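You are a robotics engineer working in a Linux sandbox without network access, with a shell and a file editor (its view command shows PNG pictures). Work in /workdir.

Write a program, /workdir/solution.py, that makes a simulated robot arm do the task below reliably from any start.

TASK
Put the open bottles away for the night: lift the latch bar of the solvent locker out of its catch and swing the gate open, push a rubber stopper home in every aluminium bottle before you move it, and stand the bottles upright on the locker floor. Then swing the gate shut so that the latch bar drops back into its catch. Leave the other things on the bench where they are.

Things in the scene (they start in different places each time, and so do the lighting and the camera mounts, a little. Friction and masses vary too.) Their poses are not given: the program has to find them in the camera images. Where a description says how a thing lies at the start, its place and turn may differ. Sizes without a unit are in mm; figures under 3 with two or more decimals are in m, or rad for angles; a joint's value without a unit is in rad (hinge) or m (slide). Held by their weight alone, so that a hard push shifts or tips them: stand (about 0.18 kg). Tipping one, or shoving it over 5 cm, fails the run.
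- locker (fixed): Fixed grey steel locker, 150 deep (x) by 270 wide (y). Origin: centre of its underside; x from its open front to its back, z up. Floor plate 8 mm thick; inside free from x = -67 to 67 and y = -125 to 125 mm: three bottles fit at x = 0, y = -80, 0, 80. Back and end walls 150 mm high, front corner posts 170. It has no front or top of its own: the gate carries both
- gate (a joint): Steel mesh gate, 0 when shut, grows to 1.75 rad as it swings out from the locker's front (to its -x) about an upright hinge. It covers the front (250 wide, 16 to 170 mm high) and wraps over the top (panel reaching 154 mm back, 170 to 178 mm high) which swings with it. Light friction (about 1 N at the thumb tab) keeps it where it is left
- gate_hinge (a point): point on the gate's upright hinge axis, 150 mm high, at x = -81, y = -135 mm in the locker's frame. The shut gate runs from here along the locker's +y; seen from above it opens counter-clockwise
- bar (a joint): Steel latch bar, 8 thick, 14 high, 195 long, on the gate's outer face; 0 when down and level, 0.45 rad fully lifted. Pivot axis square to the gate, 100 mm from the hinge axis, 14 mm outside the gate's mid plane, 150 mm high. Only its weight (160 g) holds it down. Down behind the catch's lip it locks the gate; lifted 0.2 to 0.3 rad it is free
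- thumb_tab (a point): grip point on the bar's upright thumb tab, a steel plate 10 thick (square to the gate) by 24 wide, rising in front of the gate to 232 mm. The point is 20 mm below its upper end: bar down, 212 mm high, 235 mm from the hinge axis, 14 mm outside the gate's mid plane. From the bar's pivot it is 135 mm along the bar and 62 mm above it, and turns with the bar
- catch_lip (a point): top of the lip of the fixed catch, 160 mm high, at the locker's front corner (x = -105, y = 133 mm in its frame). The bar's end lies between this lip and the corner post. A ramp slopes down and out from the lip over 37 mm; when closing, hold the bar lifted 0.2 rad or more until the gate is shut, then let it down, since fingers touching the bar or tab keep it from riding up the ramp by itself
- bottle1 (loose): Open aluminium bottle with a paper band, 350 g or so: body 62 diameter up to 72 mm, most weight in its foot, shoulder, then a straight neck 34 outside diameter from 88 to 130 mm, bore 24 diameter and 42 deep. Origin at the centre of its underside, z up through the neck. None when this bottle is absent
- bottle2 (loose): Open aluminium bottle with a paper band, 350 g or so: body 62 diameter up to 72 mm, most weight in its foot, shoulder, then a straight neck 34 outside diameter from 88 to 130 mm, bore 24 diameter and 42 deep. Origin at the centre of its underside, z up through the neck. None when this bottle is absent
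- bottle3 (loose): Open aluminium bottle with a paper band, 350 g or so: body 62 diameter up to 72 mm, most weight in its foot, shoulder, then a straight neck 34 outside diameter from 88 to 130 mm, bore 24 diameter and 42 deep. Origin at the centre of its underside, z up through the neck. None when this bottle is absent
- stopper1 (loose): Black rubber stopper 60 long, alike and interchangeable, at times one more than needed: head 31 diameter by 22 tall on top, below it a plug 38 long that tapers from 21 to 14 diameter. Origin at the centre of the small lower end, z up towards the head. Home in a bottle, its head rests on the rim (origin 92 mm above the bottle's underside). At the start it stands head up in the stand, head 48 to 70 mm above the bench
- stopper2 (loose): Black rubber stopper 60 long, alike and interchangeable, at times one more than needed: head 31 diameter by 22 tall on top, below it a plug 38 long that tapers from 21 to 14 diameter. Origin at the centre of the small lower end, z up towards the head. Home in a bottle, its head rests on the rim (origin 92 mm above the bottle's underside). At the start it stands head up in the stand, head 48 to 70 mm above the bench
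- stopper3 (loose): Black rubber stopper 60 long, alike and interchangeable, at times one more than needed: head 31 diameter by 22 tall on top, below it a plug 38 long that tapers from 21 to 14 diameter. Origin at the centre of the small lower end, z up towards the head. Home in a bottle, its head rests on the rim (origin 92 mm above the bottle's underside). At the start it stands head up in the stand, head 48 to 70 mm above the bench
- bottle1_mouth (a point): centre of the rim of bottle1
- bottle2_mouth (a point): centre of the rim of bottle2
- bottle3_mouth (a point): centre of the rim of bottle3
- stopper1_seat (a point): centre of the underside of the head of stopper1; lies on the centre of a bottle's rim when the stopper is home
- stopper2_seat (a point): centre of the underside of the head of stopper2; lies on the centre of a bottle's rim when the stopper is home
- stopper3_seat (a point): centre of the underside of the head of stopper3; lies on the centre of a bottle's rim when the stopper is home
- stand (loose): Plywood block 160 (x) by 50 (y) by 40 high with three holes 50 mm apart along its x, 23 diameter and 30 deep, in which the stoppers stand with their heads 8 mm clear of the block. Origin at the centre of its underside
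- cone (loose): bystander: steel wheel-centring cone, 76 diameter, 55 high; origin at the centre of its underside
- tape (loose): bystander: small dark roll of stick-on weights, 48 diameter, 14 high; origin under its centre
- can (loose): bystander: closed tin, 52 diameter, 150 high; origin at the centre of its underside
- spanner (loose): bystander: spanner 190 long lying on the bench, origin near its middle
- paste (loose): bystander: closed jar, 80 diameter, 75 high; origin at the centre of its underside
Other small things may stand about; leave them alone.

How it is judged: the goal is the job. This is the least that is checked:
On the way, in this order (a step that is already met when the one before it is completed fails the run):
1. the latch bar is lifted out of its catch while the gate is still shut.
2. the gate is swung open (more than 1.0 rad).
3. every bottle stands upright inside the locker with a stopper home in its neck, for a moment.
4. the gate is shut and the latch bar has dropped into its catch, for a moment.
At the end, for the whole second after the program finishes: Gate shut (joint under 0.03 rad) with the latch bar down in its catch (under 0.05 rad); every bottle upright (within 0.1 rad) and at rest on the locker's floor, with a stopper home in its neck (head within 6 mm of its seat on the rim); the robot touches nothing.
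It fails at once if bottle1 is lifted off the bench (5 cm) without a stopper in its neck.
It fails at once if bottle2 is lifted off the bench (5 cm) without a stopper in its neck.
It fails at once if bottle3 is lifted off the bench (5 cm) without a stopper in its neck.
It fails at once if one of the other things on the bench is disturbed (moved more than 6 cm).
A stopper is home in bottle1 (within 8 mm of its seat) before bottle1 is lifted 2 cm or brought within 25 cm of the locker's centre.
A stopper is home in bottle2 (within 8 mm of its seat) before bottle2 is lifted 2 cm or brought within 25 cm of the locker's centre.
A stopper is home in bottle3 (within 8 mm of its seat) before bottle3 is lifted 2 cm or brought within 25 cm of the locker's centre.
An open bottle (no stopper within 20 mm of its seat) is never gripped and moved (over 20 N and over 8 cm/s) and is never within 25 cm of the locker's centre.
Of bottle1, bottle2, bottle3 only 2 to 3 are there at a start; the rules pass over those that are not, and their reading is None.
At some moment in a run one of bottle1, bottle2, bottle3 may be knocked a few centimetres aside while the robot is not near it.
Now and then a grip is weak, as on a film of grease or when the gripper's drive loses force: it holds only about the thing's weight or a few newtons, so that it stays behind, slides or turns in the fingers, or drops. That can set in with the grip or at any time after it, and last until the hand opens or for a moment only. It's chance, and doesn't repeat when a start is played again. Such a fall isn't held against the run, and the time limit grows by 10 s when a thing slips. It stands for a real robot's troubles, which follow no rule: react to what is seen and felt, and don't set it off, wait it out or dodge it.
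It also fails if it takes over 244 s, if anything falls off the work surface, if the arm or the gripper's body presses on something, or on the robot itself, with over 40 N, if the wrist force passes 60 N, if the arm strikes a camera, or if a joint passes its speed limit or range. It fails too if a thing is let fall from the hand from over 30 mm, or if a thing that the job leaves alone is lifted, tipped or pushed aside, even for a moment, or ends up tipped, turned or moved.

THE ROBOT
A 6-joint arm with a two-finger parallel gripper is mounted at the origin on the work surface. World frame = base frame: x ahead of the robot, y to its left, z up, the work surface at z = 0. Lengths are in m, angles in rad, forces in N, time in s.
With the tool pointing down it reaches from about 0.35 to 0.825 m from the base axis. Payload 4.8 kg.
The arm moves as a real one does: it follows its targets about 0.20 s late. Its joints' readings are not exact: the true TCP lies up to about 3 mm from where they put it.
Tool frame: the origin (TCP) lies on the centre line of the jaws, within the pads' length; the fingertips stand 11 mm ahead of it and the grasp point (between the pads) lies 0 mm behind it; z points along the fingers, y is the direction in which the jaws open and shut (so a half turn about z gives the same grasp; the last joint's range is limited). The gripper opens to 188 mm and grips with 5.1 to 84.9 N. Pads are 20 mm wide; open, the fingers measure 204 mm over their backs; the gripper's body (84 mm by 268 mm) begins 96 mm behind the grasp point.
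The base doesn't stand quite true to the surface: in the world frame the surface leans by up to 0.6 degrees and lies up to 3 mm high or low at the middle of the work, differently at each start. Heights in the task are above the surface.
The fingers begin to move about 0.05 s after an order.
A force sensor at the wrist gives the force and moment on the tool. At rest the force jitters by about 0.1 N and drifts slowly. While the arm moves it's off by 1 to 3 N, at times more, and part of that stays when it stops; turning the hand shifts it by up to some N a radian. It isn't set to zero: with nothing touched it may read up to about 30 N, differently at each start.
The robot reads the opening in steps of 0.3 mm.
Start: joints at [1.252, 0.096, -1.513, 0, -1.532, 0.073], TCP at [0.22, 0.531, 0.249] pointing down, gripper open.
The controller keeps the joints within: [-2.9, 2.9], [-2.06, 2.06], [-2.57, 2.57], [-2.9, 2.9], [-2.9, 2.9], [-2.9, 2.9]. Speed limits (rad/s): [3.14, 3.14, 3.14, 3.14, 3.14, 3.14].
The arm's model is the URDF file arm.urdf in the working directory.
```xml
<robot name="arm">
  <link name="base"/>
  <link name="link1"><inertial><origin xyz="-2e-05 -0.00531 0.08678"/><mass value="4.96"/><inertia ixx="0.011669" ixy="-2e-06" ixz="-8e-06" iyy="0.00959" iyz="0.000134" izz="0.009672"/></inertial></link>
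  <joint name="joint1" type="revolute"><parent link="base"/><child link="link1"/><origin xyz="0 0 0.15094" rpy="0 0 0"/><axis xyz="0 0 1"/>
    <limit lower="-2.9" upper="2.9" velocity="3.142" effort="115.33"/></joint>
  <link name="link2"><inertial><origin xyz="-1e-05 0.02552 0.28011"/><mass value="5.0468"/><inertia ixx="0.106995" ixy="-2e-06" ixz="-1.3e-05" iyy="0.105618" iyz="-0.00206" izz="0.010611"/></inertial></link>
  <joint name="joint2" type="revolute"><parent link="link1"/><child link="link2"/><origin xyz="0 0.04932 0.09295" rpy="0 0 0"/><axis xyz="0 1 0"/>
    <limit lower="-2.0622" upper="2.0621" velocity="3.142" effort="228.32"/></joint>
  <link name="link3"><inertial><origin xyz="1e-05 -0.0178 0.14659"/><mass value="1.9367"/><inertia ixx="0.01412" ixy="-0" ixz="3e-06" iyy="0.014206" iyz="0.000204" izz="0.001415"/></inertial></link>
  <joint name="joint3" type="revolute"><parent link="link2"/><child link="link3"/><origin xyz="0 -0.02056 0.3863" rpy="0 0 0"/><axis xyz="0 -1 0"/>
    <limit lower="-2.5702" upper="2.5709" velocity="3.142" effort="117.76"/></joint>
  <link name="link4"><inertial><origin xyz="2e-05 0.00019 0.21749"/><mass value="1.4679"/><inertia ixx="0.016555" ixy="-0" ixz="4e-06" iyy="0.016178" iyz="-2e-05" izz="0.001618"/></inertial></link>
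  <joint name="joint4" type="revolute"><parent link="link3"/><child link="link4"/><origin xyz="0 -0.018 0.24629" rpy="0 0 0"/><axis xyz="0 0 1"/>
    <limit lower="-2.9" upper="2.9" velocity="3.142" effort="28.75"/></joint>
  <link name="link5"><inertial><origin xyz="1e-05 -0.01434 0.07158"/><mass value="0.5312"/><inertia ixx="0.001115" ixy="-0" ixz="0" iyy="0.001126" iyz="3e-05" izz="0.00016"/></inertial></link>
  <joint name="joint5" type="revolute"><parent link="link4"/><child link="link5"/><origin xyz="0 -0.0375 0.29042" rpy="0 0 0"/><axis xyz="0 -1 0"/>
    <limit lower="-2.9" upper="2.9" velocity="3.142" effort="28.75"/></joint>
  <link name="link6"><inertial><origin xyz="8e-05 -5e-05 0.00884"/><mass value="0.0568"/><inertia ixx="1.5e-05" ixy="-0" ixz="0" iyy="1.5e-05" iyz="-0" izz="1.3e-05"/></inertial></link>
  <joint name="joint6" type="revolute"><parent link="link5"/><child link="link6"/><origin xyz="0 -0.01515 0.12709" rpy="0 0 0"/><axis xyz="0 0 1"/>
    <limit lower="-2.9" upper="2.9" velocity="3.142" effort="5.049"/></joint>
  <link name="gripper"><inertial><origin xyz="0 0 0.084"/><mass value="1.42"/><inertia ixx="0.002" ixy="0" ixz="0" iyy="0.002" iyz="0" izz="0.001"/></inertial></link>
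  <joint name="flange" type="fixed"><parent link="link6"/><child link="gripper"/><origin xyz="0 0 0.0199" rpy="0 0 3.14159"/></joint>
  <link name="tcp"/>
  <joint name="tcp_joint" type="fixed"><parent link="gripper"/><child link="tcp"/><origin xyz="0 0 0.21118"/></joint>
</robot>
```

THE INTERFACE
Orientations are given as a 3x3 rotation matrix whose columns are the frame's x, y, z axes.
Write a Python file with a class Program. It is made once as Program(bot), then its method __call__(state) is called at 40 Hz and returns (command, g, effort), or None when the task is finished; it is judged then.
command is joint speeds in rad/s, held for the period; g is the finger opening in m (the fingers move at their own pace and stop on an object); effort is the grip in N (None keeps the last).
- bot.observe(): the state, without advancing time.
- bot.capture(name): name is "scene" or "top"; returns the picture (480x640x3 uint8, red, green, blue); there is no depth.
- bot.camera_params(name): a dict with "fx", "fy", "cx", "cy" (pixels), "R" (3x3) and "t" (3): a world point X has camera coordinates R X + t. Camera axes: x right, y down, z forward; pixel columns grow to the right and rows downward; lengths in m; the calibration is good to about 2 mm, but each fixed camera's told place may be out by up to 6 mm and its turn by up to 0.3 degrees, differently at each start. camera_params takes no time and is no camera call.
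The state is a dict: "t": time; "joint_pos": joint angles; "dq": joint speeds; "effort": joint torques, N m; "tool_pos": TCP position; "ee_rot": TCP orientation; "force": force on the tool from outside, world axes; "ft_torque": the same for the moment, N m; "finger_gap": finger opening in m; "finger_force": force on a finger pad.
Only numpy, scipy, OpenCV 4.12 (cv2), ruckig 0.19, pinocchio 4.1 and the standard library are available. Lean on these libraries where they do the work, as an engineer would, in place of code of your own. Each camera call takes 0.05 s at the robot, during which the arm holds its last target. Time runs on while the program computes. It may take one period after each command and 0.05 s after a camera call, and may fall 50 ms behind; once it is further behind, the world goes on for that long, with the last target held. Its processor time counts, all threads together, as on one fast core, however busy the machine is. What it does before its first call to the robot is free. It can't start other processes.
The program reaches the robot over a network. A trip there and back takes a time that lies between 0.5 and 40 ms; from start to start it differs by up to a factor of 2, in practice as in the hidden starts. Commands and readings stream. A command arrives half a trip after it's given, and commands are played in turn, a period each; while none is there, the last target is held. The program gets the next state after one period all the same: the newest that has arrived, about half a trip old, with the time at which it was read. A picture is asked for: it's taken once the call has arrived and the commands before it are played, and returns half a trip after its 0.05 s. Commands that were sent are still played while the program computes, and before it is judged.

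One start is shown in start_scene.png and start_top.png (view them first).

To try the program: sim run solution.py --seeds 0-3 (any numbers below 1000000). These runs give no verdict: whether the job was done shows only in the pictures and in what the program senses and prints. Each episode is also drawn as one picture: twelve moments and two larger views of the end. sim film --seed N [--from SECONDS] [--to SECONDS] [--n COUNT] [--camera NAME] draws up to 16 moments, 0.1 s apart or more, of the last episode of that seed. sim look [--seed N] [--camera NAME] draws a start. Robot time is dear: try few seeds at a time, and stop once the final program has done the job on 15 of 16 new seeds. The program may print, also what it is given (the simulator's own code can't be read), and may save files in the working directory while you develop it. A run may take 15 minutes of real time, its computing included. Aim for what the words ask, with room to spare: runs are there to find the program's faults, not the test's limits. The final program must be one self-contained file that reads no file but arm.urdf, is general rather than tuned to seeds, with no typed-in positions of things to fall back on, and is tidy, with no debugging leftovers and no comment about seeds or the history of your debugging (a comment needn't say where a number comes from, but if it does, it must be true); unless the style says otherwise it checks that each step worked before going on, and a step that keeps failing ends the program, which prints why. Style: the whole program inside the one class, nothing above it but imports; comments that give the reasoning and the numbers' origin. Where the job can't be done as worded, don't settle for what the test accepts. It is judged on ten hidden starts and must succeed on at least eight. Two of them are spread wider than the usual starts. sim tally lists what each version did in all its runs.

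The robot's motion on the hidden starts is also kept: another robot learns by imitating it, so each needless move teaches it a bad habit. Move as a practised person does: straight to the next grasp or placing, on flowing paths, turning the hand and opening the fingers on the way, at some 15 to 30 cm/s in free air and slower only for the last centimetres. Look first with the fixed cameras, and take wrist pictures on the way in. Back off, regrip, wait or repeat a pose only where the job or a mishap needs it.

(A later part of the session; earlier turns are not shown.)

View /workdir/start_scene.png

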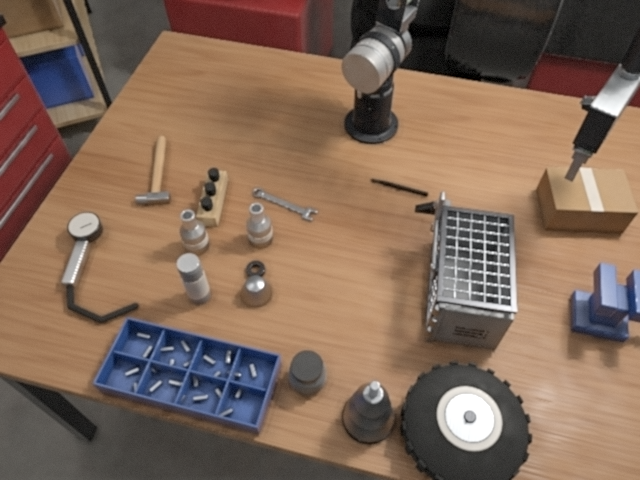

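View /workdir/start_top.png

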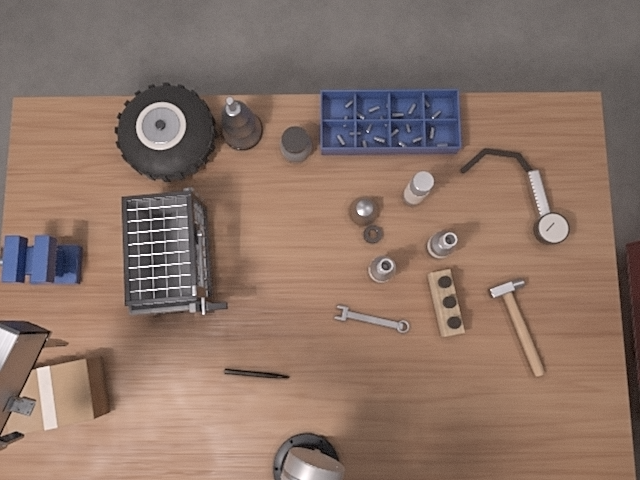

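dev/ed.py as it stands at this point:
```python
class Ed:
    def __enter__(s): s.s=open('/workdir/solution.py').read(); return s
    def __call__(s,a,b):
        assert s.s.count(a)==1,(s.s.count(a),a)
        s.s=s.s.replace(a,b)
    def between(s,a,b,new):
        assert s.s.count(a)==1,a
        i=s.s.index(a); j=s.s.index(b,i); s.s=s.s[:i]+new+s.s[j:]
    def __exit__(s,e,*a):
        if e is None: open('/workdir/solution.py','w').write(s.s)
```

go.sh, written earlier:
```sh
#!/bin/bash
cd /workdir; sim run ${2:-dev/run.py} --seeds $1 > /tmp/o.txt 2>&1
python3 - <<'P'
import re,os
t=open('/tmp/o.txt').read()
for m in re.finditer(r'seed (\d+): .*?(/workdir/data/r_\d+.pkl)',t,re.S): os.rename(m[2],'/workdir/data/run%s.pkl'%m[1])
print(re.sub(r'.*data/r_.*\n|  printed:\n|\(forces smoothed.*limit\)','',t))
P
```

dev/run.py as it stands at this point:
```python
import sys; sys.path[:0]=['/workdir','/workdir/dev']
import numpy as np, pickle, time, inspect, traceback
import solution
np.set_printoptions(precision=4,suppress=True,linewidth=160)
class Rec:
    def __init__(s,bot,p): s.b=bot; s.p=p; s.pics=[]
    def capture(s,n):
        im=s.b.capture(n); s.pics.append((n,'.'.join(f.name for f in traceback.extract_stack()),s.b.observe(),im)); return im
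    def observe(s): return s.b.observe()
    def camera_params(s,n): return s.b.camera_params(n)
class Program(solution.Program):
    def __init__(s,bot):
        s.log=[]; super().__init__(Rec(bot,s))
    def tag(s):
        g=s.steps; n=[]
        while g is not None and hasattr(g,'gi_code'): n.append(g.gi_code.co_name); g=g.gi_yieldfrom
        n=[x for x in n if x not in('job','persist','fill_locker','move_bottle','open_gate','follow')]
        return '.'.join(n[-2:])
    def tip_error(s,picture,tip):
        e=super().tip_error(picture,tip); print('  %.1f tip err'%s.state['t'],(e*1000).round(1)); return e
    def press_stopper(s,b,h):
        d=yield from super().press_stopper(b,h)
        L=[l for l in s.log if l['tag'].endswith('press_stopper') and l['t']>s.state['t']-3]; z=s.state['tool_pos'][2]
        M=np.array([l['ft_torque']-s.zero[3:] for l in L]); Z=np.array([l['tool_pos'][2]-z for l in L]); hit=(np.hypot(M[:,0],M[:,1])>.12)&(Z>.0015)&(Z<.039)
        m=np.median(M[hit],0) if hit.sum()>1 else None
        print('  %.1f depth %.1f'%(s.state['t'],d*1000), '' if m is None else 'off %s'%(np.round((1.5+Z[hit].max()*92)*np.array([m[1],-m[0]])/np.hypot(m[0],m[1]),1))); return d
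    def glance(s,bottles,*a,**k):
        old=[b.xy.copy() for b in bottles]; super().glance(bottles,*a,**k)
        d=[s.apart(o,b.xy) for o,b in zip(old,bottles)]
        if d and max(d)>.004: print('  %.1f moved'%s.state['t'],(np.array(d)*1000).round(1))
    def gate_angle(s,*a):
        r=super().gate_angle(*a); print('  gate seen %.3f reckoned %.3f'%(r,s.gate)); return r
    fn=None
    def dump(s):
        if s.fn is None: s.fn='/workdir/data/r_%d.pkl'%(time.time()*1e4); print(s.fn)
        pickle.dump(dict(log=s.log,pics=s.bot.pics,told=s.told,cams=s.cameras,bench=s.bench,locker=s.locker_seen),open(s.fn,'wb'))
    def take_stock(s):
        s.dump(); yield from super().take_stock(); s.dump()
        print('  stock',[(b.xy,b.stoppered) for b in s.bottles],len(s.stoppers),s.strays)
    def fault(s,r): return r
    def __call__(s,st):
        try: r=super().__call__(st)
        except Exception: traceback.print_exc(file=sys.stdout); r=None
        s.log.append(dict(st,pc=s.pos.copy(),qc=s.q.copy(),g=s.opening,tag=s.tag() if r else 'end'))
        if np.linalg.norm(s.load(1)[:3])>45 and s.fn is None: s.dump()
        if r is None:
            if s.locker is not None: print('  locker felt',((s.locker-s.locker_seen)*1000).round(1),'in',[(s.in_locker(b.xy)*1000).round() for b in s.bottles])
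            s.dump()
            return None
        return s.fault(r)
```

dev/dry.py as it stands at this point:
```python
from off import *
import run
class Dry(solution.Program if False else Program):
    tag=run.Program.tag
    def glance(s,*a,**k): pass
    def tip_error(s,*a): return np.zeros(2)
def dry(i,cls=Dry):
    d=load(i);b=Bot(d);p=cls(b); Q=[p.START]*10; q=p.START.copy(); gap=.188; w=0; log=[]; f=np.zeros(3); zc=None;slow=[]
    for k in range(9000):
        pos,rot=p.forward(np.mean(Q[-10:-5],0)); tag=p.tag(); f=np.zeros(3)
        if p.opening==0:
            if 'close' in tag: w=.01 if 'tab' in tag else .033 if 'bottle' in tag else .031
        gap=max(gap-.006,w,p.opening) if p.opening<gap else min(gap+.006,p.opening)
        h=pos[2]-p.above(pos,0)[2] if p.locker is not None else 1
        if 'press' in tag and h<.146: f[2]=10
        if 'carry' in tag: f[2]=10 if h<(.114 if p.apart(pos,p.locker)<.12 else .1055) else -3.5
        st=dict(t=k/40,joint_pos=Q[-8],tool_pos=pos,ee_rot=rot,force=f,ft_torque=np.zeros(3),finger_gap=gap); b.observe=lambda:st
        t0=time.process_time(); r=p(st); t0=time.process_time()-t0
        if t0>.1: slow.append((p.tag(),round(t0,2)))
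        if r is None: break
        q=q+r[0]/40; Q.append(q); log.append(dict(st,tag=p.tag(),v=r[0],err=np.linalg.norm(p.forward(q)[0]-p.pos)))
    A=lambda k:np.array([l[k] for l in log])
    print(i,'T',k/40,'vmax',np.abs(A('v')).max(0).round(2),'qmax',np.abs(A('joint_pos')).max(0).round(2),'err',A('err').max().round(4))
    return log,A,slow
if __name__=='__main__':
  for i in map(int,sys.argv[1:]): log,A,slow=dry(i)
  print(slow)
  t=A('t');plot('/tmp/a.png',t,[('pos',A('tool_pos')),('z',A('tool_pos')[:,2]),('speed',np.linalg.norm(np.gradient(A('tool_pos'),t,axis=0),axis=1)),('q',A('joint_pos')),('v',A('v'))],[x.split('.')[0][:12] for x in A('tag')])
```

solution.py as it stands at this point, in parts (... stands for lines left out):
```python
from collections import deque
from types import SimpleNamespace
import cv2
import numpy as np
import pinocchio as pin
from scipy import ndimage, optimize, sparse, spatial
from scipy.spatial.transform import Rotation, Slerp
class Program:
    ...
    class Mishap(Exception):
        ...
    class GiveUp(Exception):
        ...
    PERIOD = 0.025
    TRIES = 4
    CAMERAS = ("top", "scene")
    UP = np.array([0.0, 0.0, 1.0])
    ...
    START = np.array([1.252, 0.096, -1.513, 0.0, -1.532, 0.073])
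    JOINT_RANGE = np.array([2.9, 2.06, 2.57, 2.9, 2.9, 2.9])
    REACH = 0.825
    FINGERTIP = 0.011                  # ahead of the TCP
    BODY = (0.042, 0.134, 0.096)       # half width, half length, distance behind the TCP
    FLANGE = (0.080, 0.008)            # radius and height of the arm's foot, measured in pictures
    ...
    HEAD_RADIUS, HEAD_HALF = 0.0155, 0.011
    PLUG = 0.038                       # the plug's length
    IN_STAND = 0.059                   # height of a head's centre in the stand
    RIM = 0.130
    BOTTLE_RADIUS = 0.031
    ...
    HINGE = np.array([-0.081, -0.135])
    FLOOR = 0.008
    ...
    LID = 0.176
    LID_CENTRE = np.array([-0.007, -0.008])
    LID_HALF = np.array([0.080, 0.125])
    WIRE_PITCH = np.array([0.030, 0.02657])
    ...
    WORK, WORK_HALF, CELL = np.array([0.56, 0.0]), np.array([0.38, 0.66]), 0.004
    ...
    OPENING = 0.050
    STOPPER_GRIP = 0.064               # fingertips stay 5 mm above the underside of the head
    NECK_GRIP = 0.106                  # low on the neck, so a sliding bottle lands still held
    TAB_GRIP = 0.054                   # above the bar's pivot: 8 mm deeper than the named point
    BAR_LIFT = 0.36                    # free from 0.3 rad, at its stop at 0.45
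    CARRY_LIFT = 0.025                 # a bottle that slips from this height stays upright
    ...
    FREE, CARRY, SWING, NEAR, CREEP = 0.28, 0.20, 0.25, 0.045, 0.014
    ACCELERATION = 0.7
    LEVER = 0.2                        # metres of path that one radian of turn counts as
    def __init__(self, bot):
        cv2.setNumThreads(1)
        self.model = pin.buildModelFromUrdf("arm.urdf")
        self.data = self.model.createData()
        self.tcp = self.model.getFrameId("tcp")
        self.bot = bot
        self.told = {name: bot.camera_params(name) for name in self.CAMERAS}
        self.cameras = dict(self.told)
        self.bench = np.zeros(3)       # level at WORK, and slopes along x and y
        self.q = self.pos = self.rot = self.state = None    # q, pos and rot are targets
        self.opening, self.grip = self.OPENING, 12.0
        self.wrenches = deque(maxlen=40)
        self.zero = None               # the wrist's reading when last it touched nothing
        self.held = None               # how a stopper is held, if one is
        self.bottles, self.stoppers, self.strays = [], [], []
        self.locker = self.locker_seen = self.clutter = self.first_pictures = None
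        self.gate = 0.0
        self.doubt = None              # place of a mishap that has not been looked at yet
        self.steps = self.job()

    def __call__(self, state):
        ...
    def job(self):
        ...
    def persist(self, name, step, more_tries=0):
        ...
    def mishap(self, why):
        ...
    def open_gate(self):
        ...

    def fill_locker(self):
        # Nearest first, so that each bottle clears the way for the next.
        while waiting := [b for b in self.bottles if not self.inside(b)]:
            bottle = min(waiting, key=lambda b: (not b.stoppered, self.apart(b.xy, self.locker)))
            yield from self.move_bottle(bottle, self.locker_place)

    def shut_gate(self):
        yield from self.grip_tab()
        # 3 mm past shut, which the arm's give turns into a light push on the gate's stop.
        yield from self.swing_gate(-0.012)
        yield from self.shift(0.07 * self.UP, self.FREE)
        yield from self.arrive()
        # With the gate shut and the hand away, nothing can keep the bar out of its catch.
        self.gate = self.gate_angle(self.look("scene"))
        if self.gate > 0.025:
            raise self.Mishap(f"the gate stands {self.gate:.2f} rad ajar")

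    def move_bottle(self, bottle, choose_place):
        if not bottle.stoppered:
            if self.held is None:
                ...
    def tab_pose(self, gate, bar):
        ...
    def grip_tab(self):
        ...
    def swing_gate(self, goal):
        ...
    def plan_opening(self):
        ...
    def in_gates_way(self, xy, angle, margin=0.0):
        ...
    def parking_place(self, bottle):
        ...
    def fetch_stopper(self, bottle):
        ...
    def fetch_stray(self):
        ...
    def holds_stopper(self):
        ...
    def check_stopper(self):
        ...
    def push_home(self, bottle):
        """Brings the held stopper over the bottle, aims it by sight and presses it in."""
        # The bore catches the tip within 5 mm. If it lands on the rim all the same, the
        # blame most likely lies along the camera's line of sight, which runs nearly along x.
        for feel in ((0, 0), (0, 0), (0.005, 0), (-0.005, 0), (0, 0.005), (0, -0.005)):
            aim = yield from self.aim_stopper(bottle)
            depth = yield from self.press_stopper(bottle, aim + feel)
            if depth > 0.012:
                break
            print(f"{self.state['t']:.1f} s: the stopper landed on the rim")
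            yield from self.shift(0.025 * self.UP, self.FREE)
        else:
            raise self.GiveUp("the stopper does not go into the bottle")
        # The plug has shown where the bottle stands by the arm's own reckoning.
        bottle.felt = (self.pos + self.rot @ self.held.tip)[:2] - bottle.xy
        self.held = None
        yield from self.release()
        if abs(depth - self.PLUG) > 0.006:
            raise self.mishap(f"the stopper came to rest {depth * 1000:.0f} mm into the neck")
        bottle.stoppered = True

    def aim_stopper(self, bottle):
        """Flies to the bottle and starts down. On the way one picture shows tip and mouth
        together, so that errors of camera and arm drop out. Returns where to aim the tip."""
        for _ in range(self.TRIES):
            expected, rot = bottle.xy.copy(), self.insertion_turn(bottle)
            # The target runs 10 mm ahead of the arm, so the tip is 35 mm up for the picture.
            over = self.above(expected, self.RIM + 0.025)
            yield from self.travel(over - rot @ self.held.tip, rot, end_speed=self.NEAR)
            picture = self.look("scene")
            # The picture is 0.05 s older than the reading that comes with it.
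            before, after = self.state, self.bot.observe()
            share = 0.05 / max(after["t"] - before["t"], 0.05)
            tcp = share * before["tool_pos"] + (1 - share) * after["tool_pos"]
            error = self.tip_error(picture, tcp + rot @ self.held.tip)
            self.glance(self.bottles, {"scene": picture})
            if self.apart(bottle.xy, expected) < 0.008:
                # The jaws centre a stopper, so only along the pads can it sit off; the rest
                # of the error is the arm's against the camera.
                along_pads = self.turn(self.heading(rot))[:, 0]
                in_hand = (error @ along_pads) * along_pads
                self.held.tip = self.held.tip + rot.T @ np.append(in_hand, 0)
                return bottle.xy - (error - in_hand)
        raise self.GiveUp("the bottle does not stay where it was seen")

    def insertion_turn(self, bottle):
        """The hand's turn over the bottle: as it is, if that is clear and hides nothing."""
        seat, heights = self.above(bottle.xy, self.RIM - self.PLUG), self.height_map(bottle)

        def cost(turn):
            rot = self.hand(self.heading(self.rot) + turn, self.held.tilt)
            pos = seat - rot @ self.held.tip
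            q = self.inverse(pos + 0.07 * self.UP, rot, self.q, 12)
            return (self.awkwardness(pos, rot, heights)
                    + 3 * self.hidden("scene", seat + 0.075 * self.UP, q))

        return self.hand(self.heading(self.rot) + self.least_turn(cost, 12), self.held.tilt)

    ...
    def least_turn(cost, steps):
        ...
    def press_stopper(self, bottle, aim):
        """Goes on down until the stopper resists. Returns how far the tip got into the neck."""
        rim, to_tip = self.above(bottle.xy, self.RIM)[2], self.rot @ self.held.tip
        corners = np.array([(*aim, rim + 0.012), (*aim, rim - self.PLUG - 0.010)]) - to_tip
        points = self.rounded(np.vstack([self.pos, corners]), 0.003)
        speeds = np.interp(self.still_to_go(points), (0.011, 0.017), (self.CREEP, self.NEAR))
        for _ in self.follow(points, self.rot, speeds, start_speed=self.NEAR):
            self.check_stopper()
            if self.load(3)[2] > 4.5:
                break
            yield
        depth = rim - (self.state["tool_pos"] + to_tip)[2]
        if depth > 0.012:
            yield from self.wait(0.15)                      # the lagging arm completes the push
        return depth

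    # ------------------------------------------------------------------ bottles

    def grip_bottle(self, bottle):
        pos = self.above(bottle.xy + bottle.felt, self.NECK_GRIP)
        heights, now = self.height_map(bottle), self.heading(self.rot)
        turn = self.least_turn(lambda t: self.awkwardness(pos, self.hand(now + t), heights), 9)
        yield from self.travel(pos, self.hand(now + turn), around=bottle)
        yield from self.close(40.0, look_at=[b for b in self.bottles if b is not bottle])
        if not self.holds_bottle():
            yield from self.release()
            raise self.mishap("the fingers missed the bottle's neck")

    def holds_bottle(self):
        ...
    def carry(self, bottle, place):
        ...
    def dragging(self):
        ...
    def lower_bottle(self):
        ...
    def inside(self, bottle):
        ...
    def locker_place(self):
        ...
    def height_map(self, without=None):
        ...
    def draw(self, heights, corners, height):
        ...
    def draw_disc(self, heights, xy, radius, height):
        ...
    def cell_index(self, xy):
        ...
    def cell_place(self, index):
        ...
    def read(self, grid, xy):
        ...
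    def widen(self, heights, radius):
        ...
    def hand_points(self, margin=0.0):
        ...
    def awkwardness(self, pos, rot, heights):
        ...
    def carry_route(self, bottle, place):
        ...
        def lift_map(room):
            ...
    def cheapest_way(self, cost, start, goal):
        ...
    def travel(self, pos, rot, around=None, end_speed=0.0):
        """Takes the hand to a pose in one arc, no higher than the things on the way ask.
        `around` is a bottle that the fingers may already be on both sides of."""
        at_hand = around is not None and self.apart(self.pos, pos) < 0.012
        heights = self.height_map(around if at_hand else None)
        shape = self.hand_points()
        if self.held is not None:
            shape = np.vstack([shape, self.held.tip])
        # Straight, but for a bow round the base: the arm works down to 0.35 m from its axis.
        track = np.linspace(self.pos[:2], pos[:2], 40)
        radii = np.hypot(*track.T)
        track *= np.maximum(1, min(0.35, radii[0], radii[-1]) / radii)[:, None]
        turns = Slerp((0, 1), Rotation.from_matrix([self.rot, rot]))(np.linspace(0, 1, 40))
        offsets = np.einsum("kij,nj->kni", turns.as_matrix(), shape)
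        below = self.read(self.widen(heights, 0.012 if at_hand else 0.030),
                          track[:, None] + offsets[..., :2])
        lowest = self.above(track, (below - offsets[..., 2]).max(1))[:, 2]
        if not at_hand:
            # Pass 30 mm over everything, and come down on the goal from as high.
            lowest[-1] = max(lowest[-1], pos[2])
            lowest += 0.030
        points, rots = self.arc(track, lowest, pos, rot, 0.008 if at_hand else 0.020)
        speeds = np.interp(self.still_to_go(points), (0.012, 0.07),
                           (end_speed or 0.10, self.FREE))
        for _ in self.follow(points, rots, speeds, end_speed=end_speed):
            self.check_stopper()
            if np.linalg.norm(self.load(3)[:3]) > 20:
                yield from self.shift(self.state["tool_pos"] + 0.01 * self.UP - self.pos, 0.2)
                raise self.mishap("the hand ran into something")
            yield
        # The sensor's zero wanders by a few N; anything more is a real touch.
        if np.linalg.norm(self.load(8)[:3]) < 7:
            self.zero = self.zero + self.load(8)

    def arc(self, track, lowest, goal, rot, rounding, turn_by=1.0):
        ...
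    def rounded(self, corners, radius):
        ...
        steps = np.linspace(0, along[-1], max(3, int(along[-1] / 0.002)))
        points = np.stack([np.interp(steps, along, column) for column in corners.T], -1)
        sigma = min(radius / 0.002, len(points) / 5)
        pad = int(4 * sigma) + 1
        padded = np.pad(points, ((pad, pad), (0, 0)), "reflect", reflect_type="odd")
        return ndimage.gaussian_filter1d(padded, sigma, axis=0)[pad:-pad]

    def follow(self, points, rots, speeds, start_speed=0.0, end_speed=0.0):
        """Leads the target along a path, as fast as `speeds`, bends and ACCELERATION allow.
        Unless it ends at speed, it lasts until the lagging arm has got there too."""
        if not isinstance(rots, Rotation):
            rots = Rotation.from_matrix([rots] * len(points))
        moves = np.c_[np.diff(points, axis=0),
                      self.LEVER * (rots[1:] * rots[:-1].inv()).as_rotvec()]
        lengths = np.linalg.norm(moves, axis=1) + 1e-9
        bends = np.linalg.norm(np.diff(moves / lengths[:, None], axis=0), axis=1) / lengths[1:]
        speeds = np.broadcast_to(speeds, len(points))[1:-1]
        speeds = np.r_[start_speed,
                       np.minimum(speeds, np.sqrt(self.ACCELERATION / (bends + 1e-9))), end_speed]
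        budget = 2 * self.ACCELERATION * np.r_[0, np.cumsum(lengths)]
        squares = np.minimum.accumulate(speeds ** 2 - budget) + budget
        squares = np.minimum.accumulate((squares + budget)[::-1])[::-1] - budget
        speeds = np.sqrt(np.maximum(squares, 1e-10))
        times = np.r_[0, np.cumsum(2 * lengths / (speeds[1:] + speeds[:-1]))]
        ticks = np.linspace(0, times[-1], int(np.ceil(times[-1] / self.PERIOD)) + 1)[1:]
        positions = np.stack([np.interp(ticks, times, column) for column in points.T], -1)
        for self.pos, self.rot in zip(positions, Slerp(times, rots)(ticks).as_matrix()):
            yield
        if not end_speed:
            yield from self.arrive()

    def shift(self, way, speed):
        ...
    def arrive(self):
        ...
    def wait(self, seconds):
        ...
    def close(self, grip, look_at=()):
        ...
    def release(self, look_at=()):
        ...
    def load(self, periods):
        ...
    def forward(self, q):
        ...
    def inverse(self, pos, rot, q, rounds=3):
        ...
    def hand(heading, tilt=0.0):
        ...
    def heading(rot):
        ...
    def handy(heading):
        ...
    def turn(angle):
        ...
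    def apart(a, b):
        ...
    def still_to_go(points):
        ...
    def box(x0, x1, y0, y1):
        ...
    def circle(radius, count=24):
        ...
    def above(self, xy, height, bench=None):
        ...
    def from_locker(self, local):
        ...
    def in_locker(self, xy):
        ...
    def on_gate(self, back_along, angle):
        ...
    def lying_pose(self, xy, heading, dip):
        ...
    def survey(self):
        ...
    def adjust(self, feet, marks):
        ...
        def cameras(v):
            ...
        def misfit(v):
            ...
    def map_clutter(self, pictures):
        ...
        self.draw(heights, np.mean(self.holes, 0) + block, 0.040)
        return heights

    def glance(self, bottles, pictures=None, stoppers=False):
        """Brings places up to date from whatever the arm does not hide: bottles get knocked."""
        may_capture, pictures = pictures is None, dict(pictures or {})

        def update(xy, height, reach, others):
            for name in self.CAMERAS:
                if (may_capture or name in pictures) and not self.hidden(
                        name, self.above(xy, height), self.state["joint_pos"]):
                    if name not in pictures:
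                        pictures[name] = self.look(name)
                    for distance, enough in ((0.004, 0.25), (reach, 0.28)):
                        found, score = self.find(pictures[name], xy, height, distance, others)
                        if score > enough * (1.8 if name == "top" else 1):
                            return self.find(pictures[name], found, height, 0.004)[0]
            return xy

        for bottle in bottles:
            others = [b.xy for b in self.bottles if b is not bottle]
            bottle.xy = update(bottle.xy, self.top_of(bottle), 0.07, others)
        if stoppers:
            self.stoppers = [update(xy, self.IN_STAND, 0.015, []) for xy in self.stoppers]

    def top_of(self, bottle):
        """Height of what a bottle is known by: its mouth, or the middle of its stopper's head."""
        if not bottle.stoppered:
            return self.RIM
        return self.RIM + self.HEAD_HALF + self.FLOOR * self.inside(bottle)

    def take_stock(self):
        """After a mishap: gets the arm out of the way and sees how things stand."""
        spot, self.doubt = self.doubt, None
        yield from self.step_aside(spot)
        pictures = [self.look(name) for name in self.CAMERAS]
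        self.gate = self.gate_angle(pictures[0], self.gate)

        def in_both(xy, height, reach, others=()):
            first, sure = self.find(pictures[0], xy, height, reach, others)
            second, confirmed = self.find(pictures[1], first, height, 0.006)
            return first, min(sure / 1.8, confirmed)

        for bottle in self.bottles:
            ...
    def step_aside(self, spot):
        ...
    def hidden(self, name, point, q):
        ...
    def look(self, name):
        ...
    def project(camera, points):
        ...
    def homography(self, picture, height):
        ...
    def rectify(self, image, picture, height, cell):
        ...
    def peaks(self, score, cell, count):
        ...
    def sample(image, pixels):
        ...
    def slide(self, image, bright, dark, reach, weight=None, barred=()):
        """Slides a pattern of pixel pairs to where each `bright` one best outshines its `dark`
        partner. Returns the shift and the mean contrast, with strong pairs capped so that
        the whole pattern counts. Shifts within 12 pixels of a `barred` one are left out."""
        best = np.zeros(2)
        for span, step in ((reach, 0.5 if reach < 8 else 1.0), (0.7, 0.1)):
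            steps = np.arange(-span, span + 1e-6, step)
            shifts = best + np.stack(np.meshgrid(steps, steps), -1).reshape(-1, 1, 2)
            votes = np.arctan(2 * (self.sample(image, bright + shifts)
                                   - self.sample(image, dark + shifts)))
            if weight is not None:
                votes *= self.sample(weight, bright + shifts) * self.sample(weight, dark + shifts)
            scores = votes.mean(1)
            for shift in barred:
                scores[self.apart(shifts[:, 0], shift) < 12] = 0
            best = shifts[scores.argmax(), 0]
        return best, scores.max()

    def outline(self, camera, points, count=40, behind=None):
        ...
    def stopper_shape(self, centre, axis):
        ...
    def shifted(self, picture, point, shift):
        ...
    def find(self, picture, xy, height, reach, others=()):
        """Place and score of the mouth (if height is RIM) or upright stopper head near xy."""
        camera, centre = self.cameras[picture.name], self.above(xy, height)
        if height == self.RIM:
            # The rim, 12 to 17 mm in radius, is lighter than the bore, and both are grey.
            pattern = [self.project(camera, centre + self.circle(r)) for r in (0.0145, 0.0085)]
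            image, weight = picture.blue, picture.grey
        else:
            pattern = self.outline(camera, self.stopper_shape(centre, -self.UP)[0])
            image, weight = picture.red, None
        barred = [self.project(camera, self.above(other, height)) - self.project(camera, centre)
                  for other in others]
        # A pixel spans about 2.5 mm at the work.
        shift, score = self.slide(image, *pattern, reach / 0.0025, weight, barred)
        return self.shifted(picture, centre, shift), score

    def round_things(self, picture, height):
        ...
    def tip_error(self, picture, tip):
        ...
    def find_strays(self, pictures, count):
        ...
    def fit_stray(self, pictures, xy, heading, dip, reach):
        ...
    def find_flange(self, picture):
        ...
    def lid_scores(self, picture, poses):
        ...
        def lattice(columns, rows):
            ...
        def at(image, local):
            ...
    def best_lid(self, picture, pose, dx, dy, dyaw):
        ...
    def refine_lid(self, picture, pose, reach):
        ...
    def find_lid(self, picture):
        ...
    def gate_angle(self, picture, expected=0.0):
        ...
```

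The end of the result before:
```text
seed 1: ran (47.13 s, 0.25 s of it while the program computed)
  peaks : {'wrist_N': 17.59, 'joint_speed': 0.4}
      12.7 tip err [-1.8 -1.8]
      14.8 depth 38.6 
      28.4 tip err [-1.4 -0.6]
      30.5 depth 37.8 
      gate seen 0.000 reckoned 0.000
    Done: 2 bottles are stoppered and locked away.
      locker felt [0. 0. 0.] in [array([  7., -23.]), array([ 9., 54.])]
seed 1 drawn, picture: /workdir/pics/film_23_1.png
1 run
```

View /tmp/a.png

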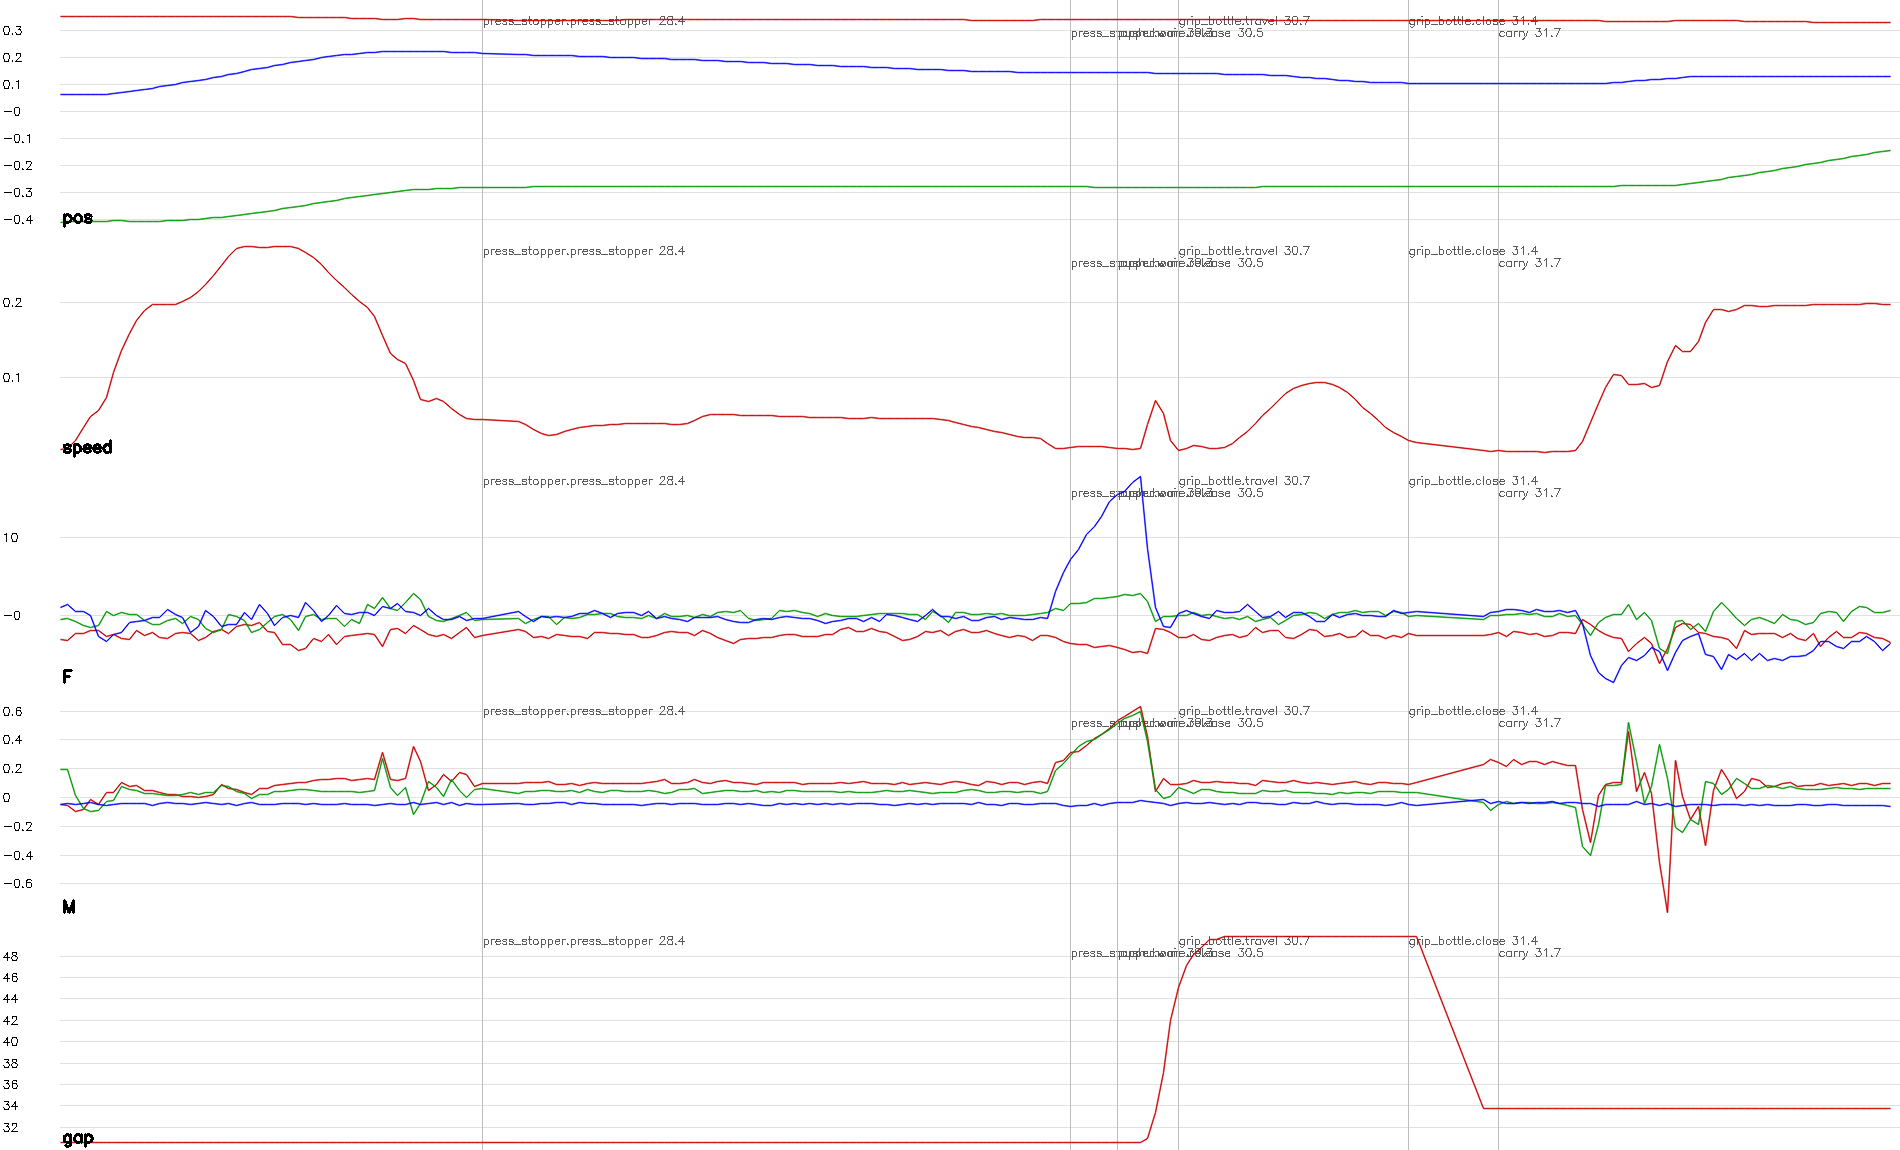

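```bash
cd /workdir; python3 - <<'E'
import cv2,numpy as np
a=cv2.imread('pics/film_22_1.png'); print(a.shape)
c=cv2.resize(a[675+20:675+230,600+150:600+330],None,fx=4.5,fy=4.5,interpolation=cv2.INTER_CUBIC)
b=cv2.imread('pics/part_0_1.png')
T=[cv2.resize(b[225*(k//4)+40:225*(k//4)+100,300*(k%4)+95:300*(k%4)+140],None,fx=5.25,fy=5.25,interpolation=cv2.INTER_CUBIC) for k in range(12)]
T=np.vstack([np.hstack(T[k:k+4]) for k in(0,4,8)])
cv2.imwrite('/tmp/a.png',np.hstack([c,T]))
E
```

View /tmp/a.png

```text
(1125, 1200, 3)
```

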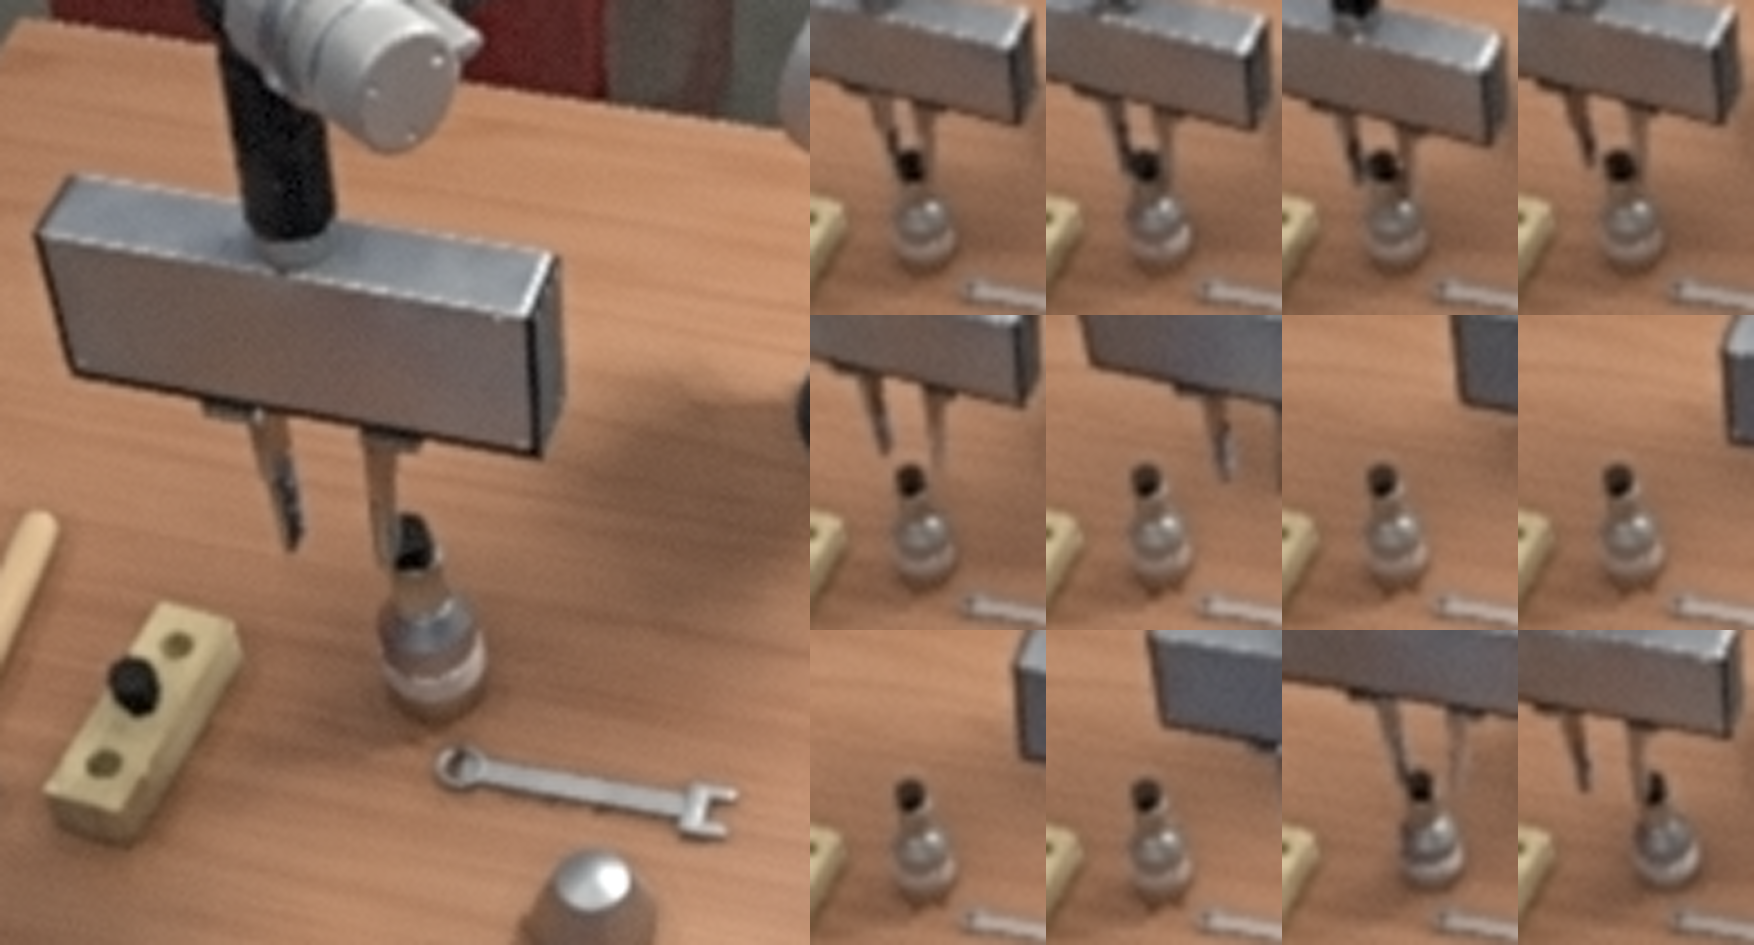

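```bash
cd /workdir/dev; python3 - <<'E'
from ed import Ed
with Ed() as rep:
    rep('''        self.opening, self.grip = self.OPENING, 12.0
''','''        self.speed = 0.0               # at which the last path ended
        self.opening, self.grip = self.OPENING, 12.0
''')
    rep("def follow(self, points, rots, speeds, start_speed=0.0, end_speed=0.0)","def follow(self, points, rots, speeds, end_speed=0.0)")
    rep("speeds = np.r_[start_speed,","speeds = np.r_[self.speed,")
    rep('''        for self.pos, self.rot in zip(positions, Slerp(times, rots)(ticks).as_matrix()):
            yield
''','''        self.speed = 0.0
        for self.pos, self.rot in zip(positions, Slerp(times, rots)(ticks).as_matrix()):
            yield
        self.speed = end_speed
''')
    rep(", speeds, start_speed=self.NEAR)",", speeds)")
    rep('''        if depth > 0.012:
            yield from self.wait(0.15)                      # the lagging arm completes the push
        return depth
''','''        yield from self.ease_off()
        return depth

    def ease_off(self):
        """Lets the lagging arm complete its push and takes the pressure off again; else the
        hand would spring down as the fingers open."""
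        self.pos = np.append(self.pos[:2], self.state["tool_pos"][2])
        yield from self.wait(0.2)
        for _ in range(12):
            if self.load(2)[2] < 4.0:
                break
            yield
''')
    rep.between("    def aim_stopper","    def insertion_turn",'''    def aim_stopper(self, bottle):
        """Starts down to the bottle. The picture on the way shows tip and mouth together, so
        that errors of camera and arm drop out. Returns where to aim the tip."""
        def over_the_mouth():
            rot = self.insertion_turn(bottle)
            # The target runs 10 mm ahead of the arm, so the tip is 35 mm up for the picture.
            return self.above(bottle.xy, self.RIM + 0.025) - rot @ self.held.tip, rot

        picture, tcp = yield from self.come_over(bottle, over_the_mouth, self.NEAR)
        error = self.tip_error(picture, tcp + self.rot @ self.held.tip)
        # The jaws centre a stopper, so only along the pads can it sit off; the rest of the
        # error is the arm's against the camera.
        along_pads = self.turn(self.heading(self.rot))[:, 0]
        in_hand = (error @ along_pads) * along_pads
        self.held.tip = self.held.tip + self.rot.T @ np.append(in_hand, 0)
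        return bottle.xy - (error - in_hand)

''')
    rep.between("    def grip_bottle","        yield from self.close(40.0",'''    def come_over(self, bottle, pose, speed):
        """Flies to `pose()` and, still sinking, looks whether the bottle has been knocked
        meanwhile. Returns the picture and where the TCP was for it."""
        for _ in range(self.TRIES):
            expected = bottle.xy.copy()
            yield from self.travel(*pose(), end_speed=speed)
            picture = self.look("scene")
            # The picture is 0.05 s older than the reading that comes with it.
            before, after = self.state, self.bot.observe()
            share = 0.05 / max(after["t"] - before["t"], 0.05)
            self.glance(self.bottles, {"scene": picture})
            if self.apart(bottle.xy, expected) < 0.008:
                return picture, share * before["tool_pos"] + (1 - share) * after["tool_pos"]
        raise self.mishap("the bottle does not stay where it was seen")

    def grip_bottle(self, bottle):
        def pose(height):
            neck = self.above(bottle.xy + bottle.felt, self.NECK_GRIP)
            heights, now = self.height_map(bottle), self.heading(self.rot)
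            turn = self.least_turn(lambda t: self.awkwardness(neck, self.hand(now + t), heights), 9)
            return neck + height * self.UP, self.hand(now + turn)

        # Straight after the stopper the fingers are on both sides of it already.
        if self.apart(self.pos, bottle.xy) > 0.012 or self.pos[2] > 0.18:
            yield from self.come_over(bottle, lambda: pose(0.085), 0.08)
        yield from self.travel(*pose(0.0), around=bottle)
''')
    rep('''        `around` is a bottle that the fingers may already be on both sides of."""
        at_hand = around is not None and self.apart(self.pos, pos) < 0.012
        heights = self.height_map(around if at_hand else None)
''','''        `around` is a bottle that the hand is over already and goes down on both sides of."""
        at_hand = around is not None
        heights = self.height_map(around)
''')
    rep("np.linalg.norm(self.load(3)[:3]) > 20","np.linalg.norm(self.load(3)[:3]) > 14")
    rep('''    def shut_gate(self):
        yield from self.grip_tab()
''','''    def shut_gate(self):
        yield from self.fill_locker()                       # only has work after a knock
        yield from self.grip_tab()
        if self.gate > 1.1:
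            self.glance(self.bottles)
            if not all(map(self.inside, self.bottles)):
                yield from self.release()
                raise self.mishap("a bottle is not where it was put")
''')
    rep.between("        def update(xy, height","    def top_of",'''        def update(xy, height, reach):
            for name in self.CAMERAS:
                if (may_capture or name in pictures) and not self.hidden(
                        name, self.above(xy, height), self.state["joint_pos"]):
                    if name not in pictures:
                        pictures[name] = self.look(name)
                    found, score = self.find_again(pictures[name], xy, height, reach)
                    if score > 1:
                        return found
            return xy

        for bottle in bottles:
            bottle.xy = update(bottle.xy, self.top_of(bottle), 0.07)
        if stoppers:
            self.stoppers = [update(xy, self.IN_STAND, 0.015) for xy in self.stoppers]

    def find_again(self, picture, xy, height, reach):
        """Finds a mouth or head at its place or, failing that, within `reach` of it.
        A score above 1 can be trusted."""
        trusted = 0.25 if picture.name == "scene" else 0.45
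        found, score = self.find(picture, xy, height, 0.004)
        if score < 1.3 * trusted:
            others = ([self.above(b.xy, self.top_of(b)) for b in self.bottles if b.xy is not xy]
                      + [self.above(s, self.IN_STAND) for s in self.stoppers if s is not xy])
            far, far_score = self.find(picture, xy, height, reach, others)
            if far_score > 1.2 * max(score, trusted):
                found, score = self.find(picture, far, height, 0.004)
        return found, score / trusted

''')
    rep.between("        def in_both(","        in_use =",'''        def in_both(xy, height, reach):
            first, sure = self.find_again(pictures[0], xy, height, reach)
            return first, min(sure, self.find_again(pictures[1], first, height, 0.006)[1])

        for bottle in self.bottles:
            head = self.RIM + self.HEAD_HALF + self.FLOOR * self.inside(bottle)
            xy, score, stoppered = max(((*in_both(bottle.xy, height, 0.09), height == head)
                                        for height in (self.RIM, head)), key=lambda v: v[1])
            if score > 0.8:
                bottle.xy, bottle.stoppered = xy, stoppered
            elif self.apart(bottle.xy, spot) < 0.1:
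                raise self.GiveUp("a bottle is no longer seen standing")
        self.stoppers = []
        heads = [in_both(xy, self.IN_STAND, 0.015) for xy in self.holes]
        self.stoppers = [xy for xy, score in heads if score > 1]
''')
    rep('''        """Place and score of the mouth (if height is RIM) or upright stopper head near xy."""''','''        """Place and score of the mouth (if height is RIM) or upright stopper head near xy,
        leaving out those at the points `others`."""''')
    rep('''        barred = [self.project(camera, self.above(other, height)) - self.project(camera, centre)
                  for other in others]
''','''        barred = [self.project(camera, other) - self.project(camera, centre) for other in others]
''')
    rep("within 12 pixels","within 7 pixels"); rep("shift) < 12] = 0","shift) < 7] = 0")
s=open('run.py').read()
s=s.replace("s.log=[];","s.log=[]; s.finds=[];").replace("dict(log=s.log,","dict(log=s.log,finds=s.finds,")
s=s.replace("    fn=None\n","""    def find_again(s,pic,xy,h,reach):
        r=super().find_again(pic,xy,h,reach); s.finds.append((s.state['t'],pic.name,h,xy.copy(),r[0],float(r[1]),len(s.bot.pics))); return r
    fn=None
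""").replace("super().glance(bottles,*a,**k)","super().glance(bottles,*a,**k)")
open('run.py','w').write(s)
E
sed -i 's/    def tip_error(s,\*a): return np.zeros(2)/&/' dry.py; python3 dry.py 8; ./go.sh 6-9
```

```text
Done: 3 bottles are stoppered and locked away.
8 T 59.95 vmax [0.77 0.71 0.88 0.31 0.59 1.25] qmax [1.25 0.51 2.12 0.1  1.86 1.66] err 0.0
[('fetch_stopper.travel', 2.12), ('carry', 0.12), ('fetch_stopper.travel', 0.12)]
seed 6: ran (75.18 s, 0.42 s of it while the program computed)
  peaks : {'wrist_N': 13.17, 'joint_speed': 0.4}
      7.7 tip err [-0.  0.]
      10.2 depth 39.2 
      23.1 moved [ 0.4 15.5  0. ]
    35.3 s, filling the locker: the stopper slipped out of the fingers
      gate seen 1.399 reckoned 1.399
      stock [(array([ 0.4876, -0.2474]), False), (array([0.6311, 0.2727]), np.True_), (array([ 0.5249, -0.0967]), False)] 2 []
      41.8 tip err [-1.5  0. ]
      44.3 depth 38.8 
      56.6 tip err [-2.9 -1.2]
      59.2 depth 38.6 
      gate seen 0.000 reckoned 0.002
    Done: 3 bottles are stoppered and locked away.
      locker felt [0. 0. 0.] in [array([10., 71.]), array([  9., -81.]), array([ 8., -7.])]
seed 7: ran (64.86 s, 0.23 s of it while the program computed)
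  peaks : {'wrist_N': 11.74, 'joint_speed': 0.4}
      12.5 tip err [ 0. -0.]
      14.9 depth 37.3 
      28.7 moved [ 0.   0.4 39.2]
      28.7 tip err [ 0. -0.]
      31.3 depth 39.2 
      44.6 tip err [-2.8 -2. ]
      47.0 depth 37.6 off [1.6 1.4]
      gate seen 0.000 reckoned 0.005
    Done: 3 bottles are stoppered and locked away.
      locker felt [0. 0. 0.] in [array([  6., -79.]), array([ 9., -5.]), array([11., 68.])]
seed 8: ran (68.92 s, 0.36 s of it while the program computed)
  peaks : {'wrist_N': 13.06, 'joint_speed': 0.41}
      8.3 tip err [ 0. -0.]
      10.7 depth 37.8 off [ 0.5 -1.8]
      17.4 moved [ 0.  35.5  0.2]
      36.0 tip err [ 0. -0.]
      38.4 depth 37.8 off [-0.4 -2. ]
      50.3 tip err [-2.5 -1.5]
      52.7 depth 37.5 
      62.5 moved [5.7 2.  1.4]
      gate seen 0.000 reckoned 0.000
    Done: 3 bottles are stoppered and locked away.
      locker felt [0. 0. 0.] in [array([ 7., 56.]), array([  8., -82.]), array([ 12., -13.])]
seed 9: ran (61.57 s, 0.26 s of it while the program computed)
  peaks : {'wrist_N': 13.52, 'joint_speed': 0.42}
      12.7 tip err [-2.6 -1.7]
      15.2 depth 39.7 off [1.5 1. ]
      27.8 tip err [-2.5 -1.6]
      30.3 depth 39.5 
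      40.4 moved [ 0.  31.3  3.9]
      42.5 tip err [-2.7 -1.9]
      45.0 depth 39.3 
      51.4 moved [0.7 6.6]
      55.2 moved [1.5 0.5 6.4]
      gate seen 0.000 reckoned 0.000
    Done: 3 bottles are stoppered and locked away.
      locker felt [0. 0. 0.] in [array([ 7., 69.]), array([ 28., -58.]), array([ 7., -6.])]
seed 6 drawn, picture: /workdir/pics/film_27_6.png
seed 7 drawn, picture: /workdir/pics/film_27_7.png
seed 8 drawn, picture: /workdir/pics/film_27_8.png
seed 9 drawn, picture: /workdir/pics/film_27_9.png
4 run
```

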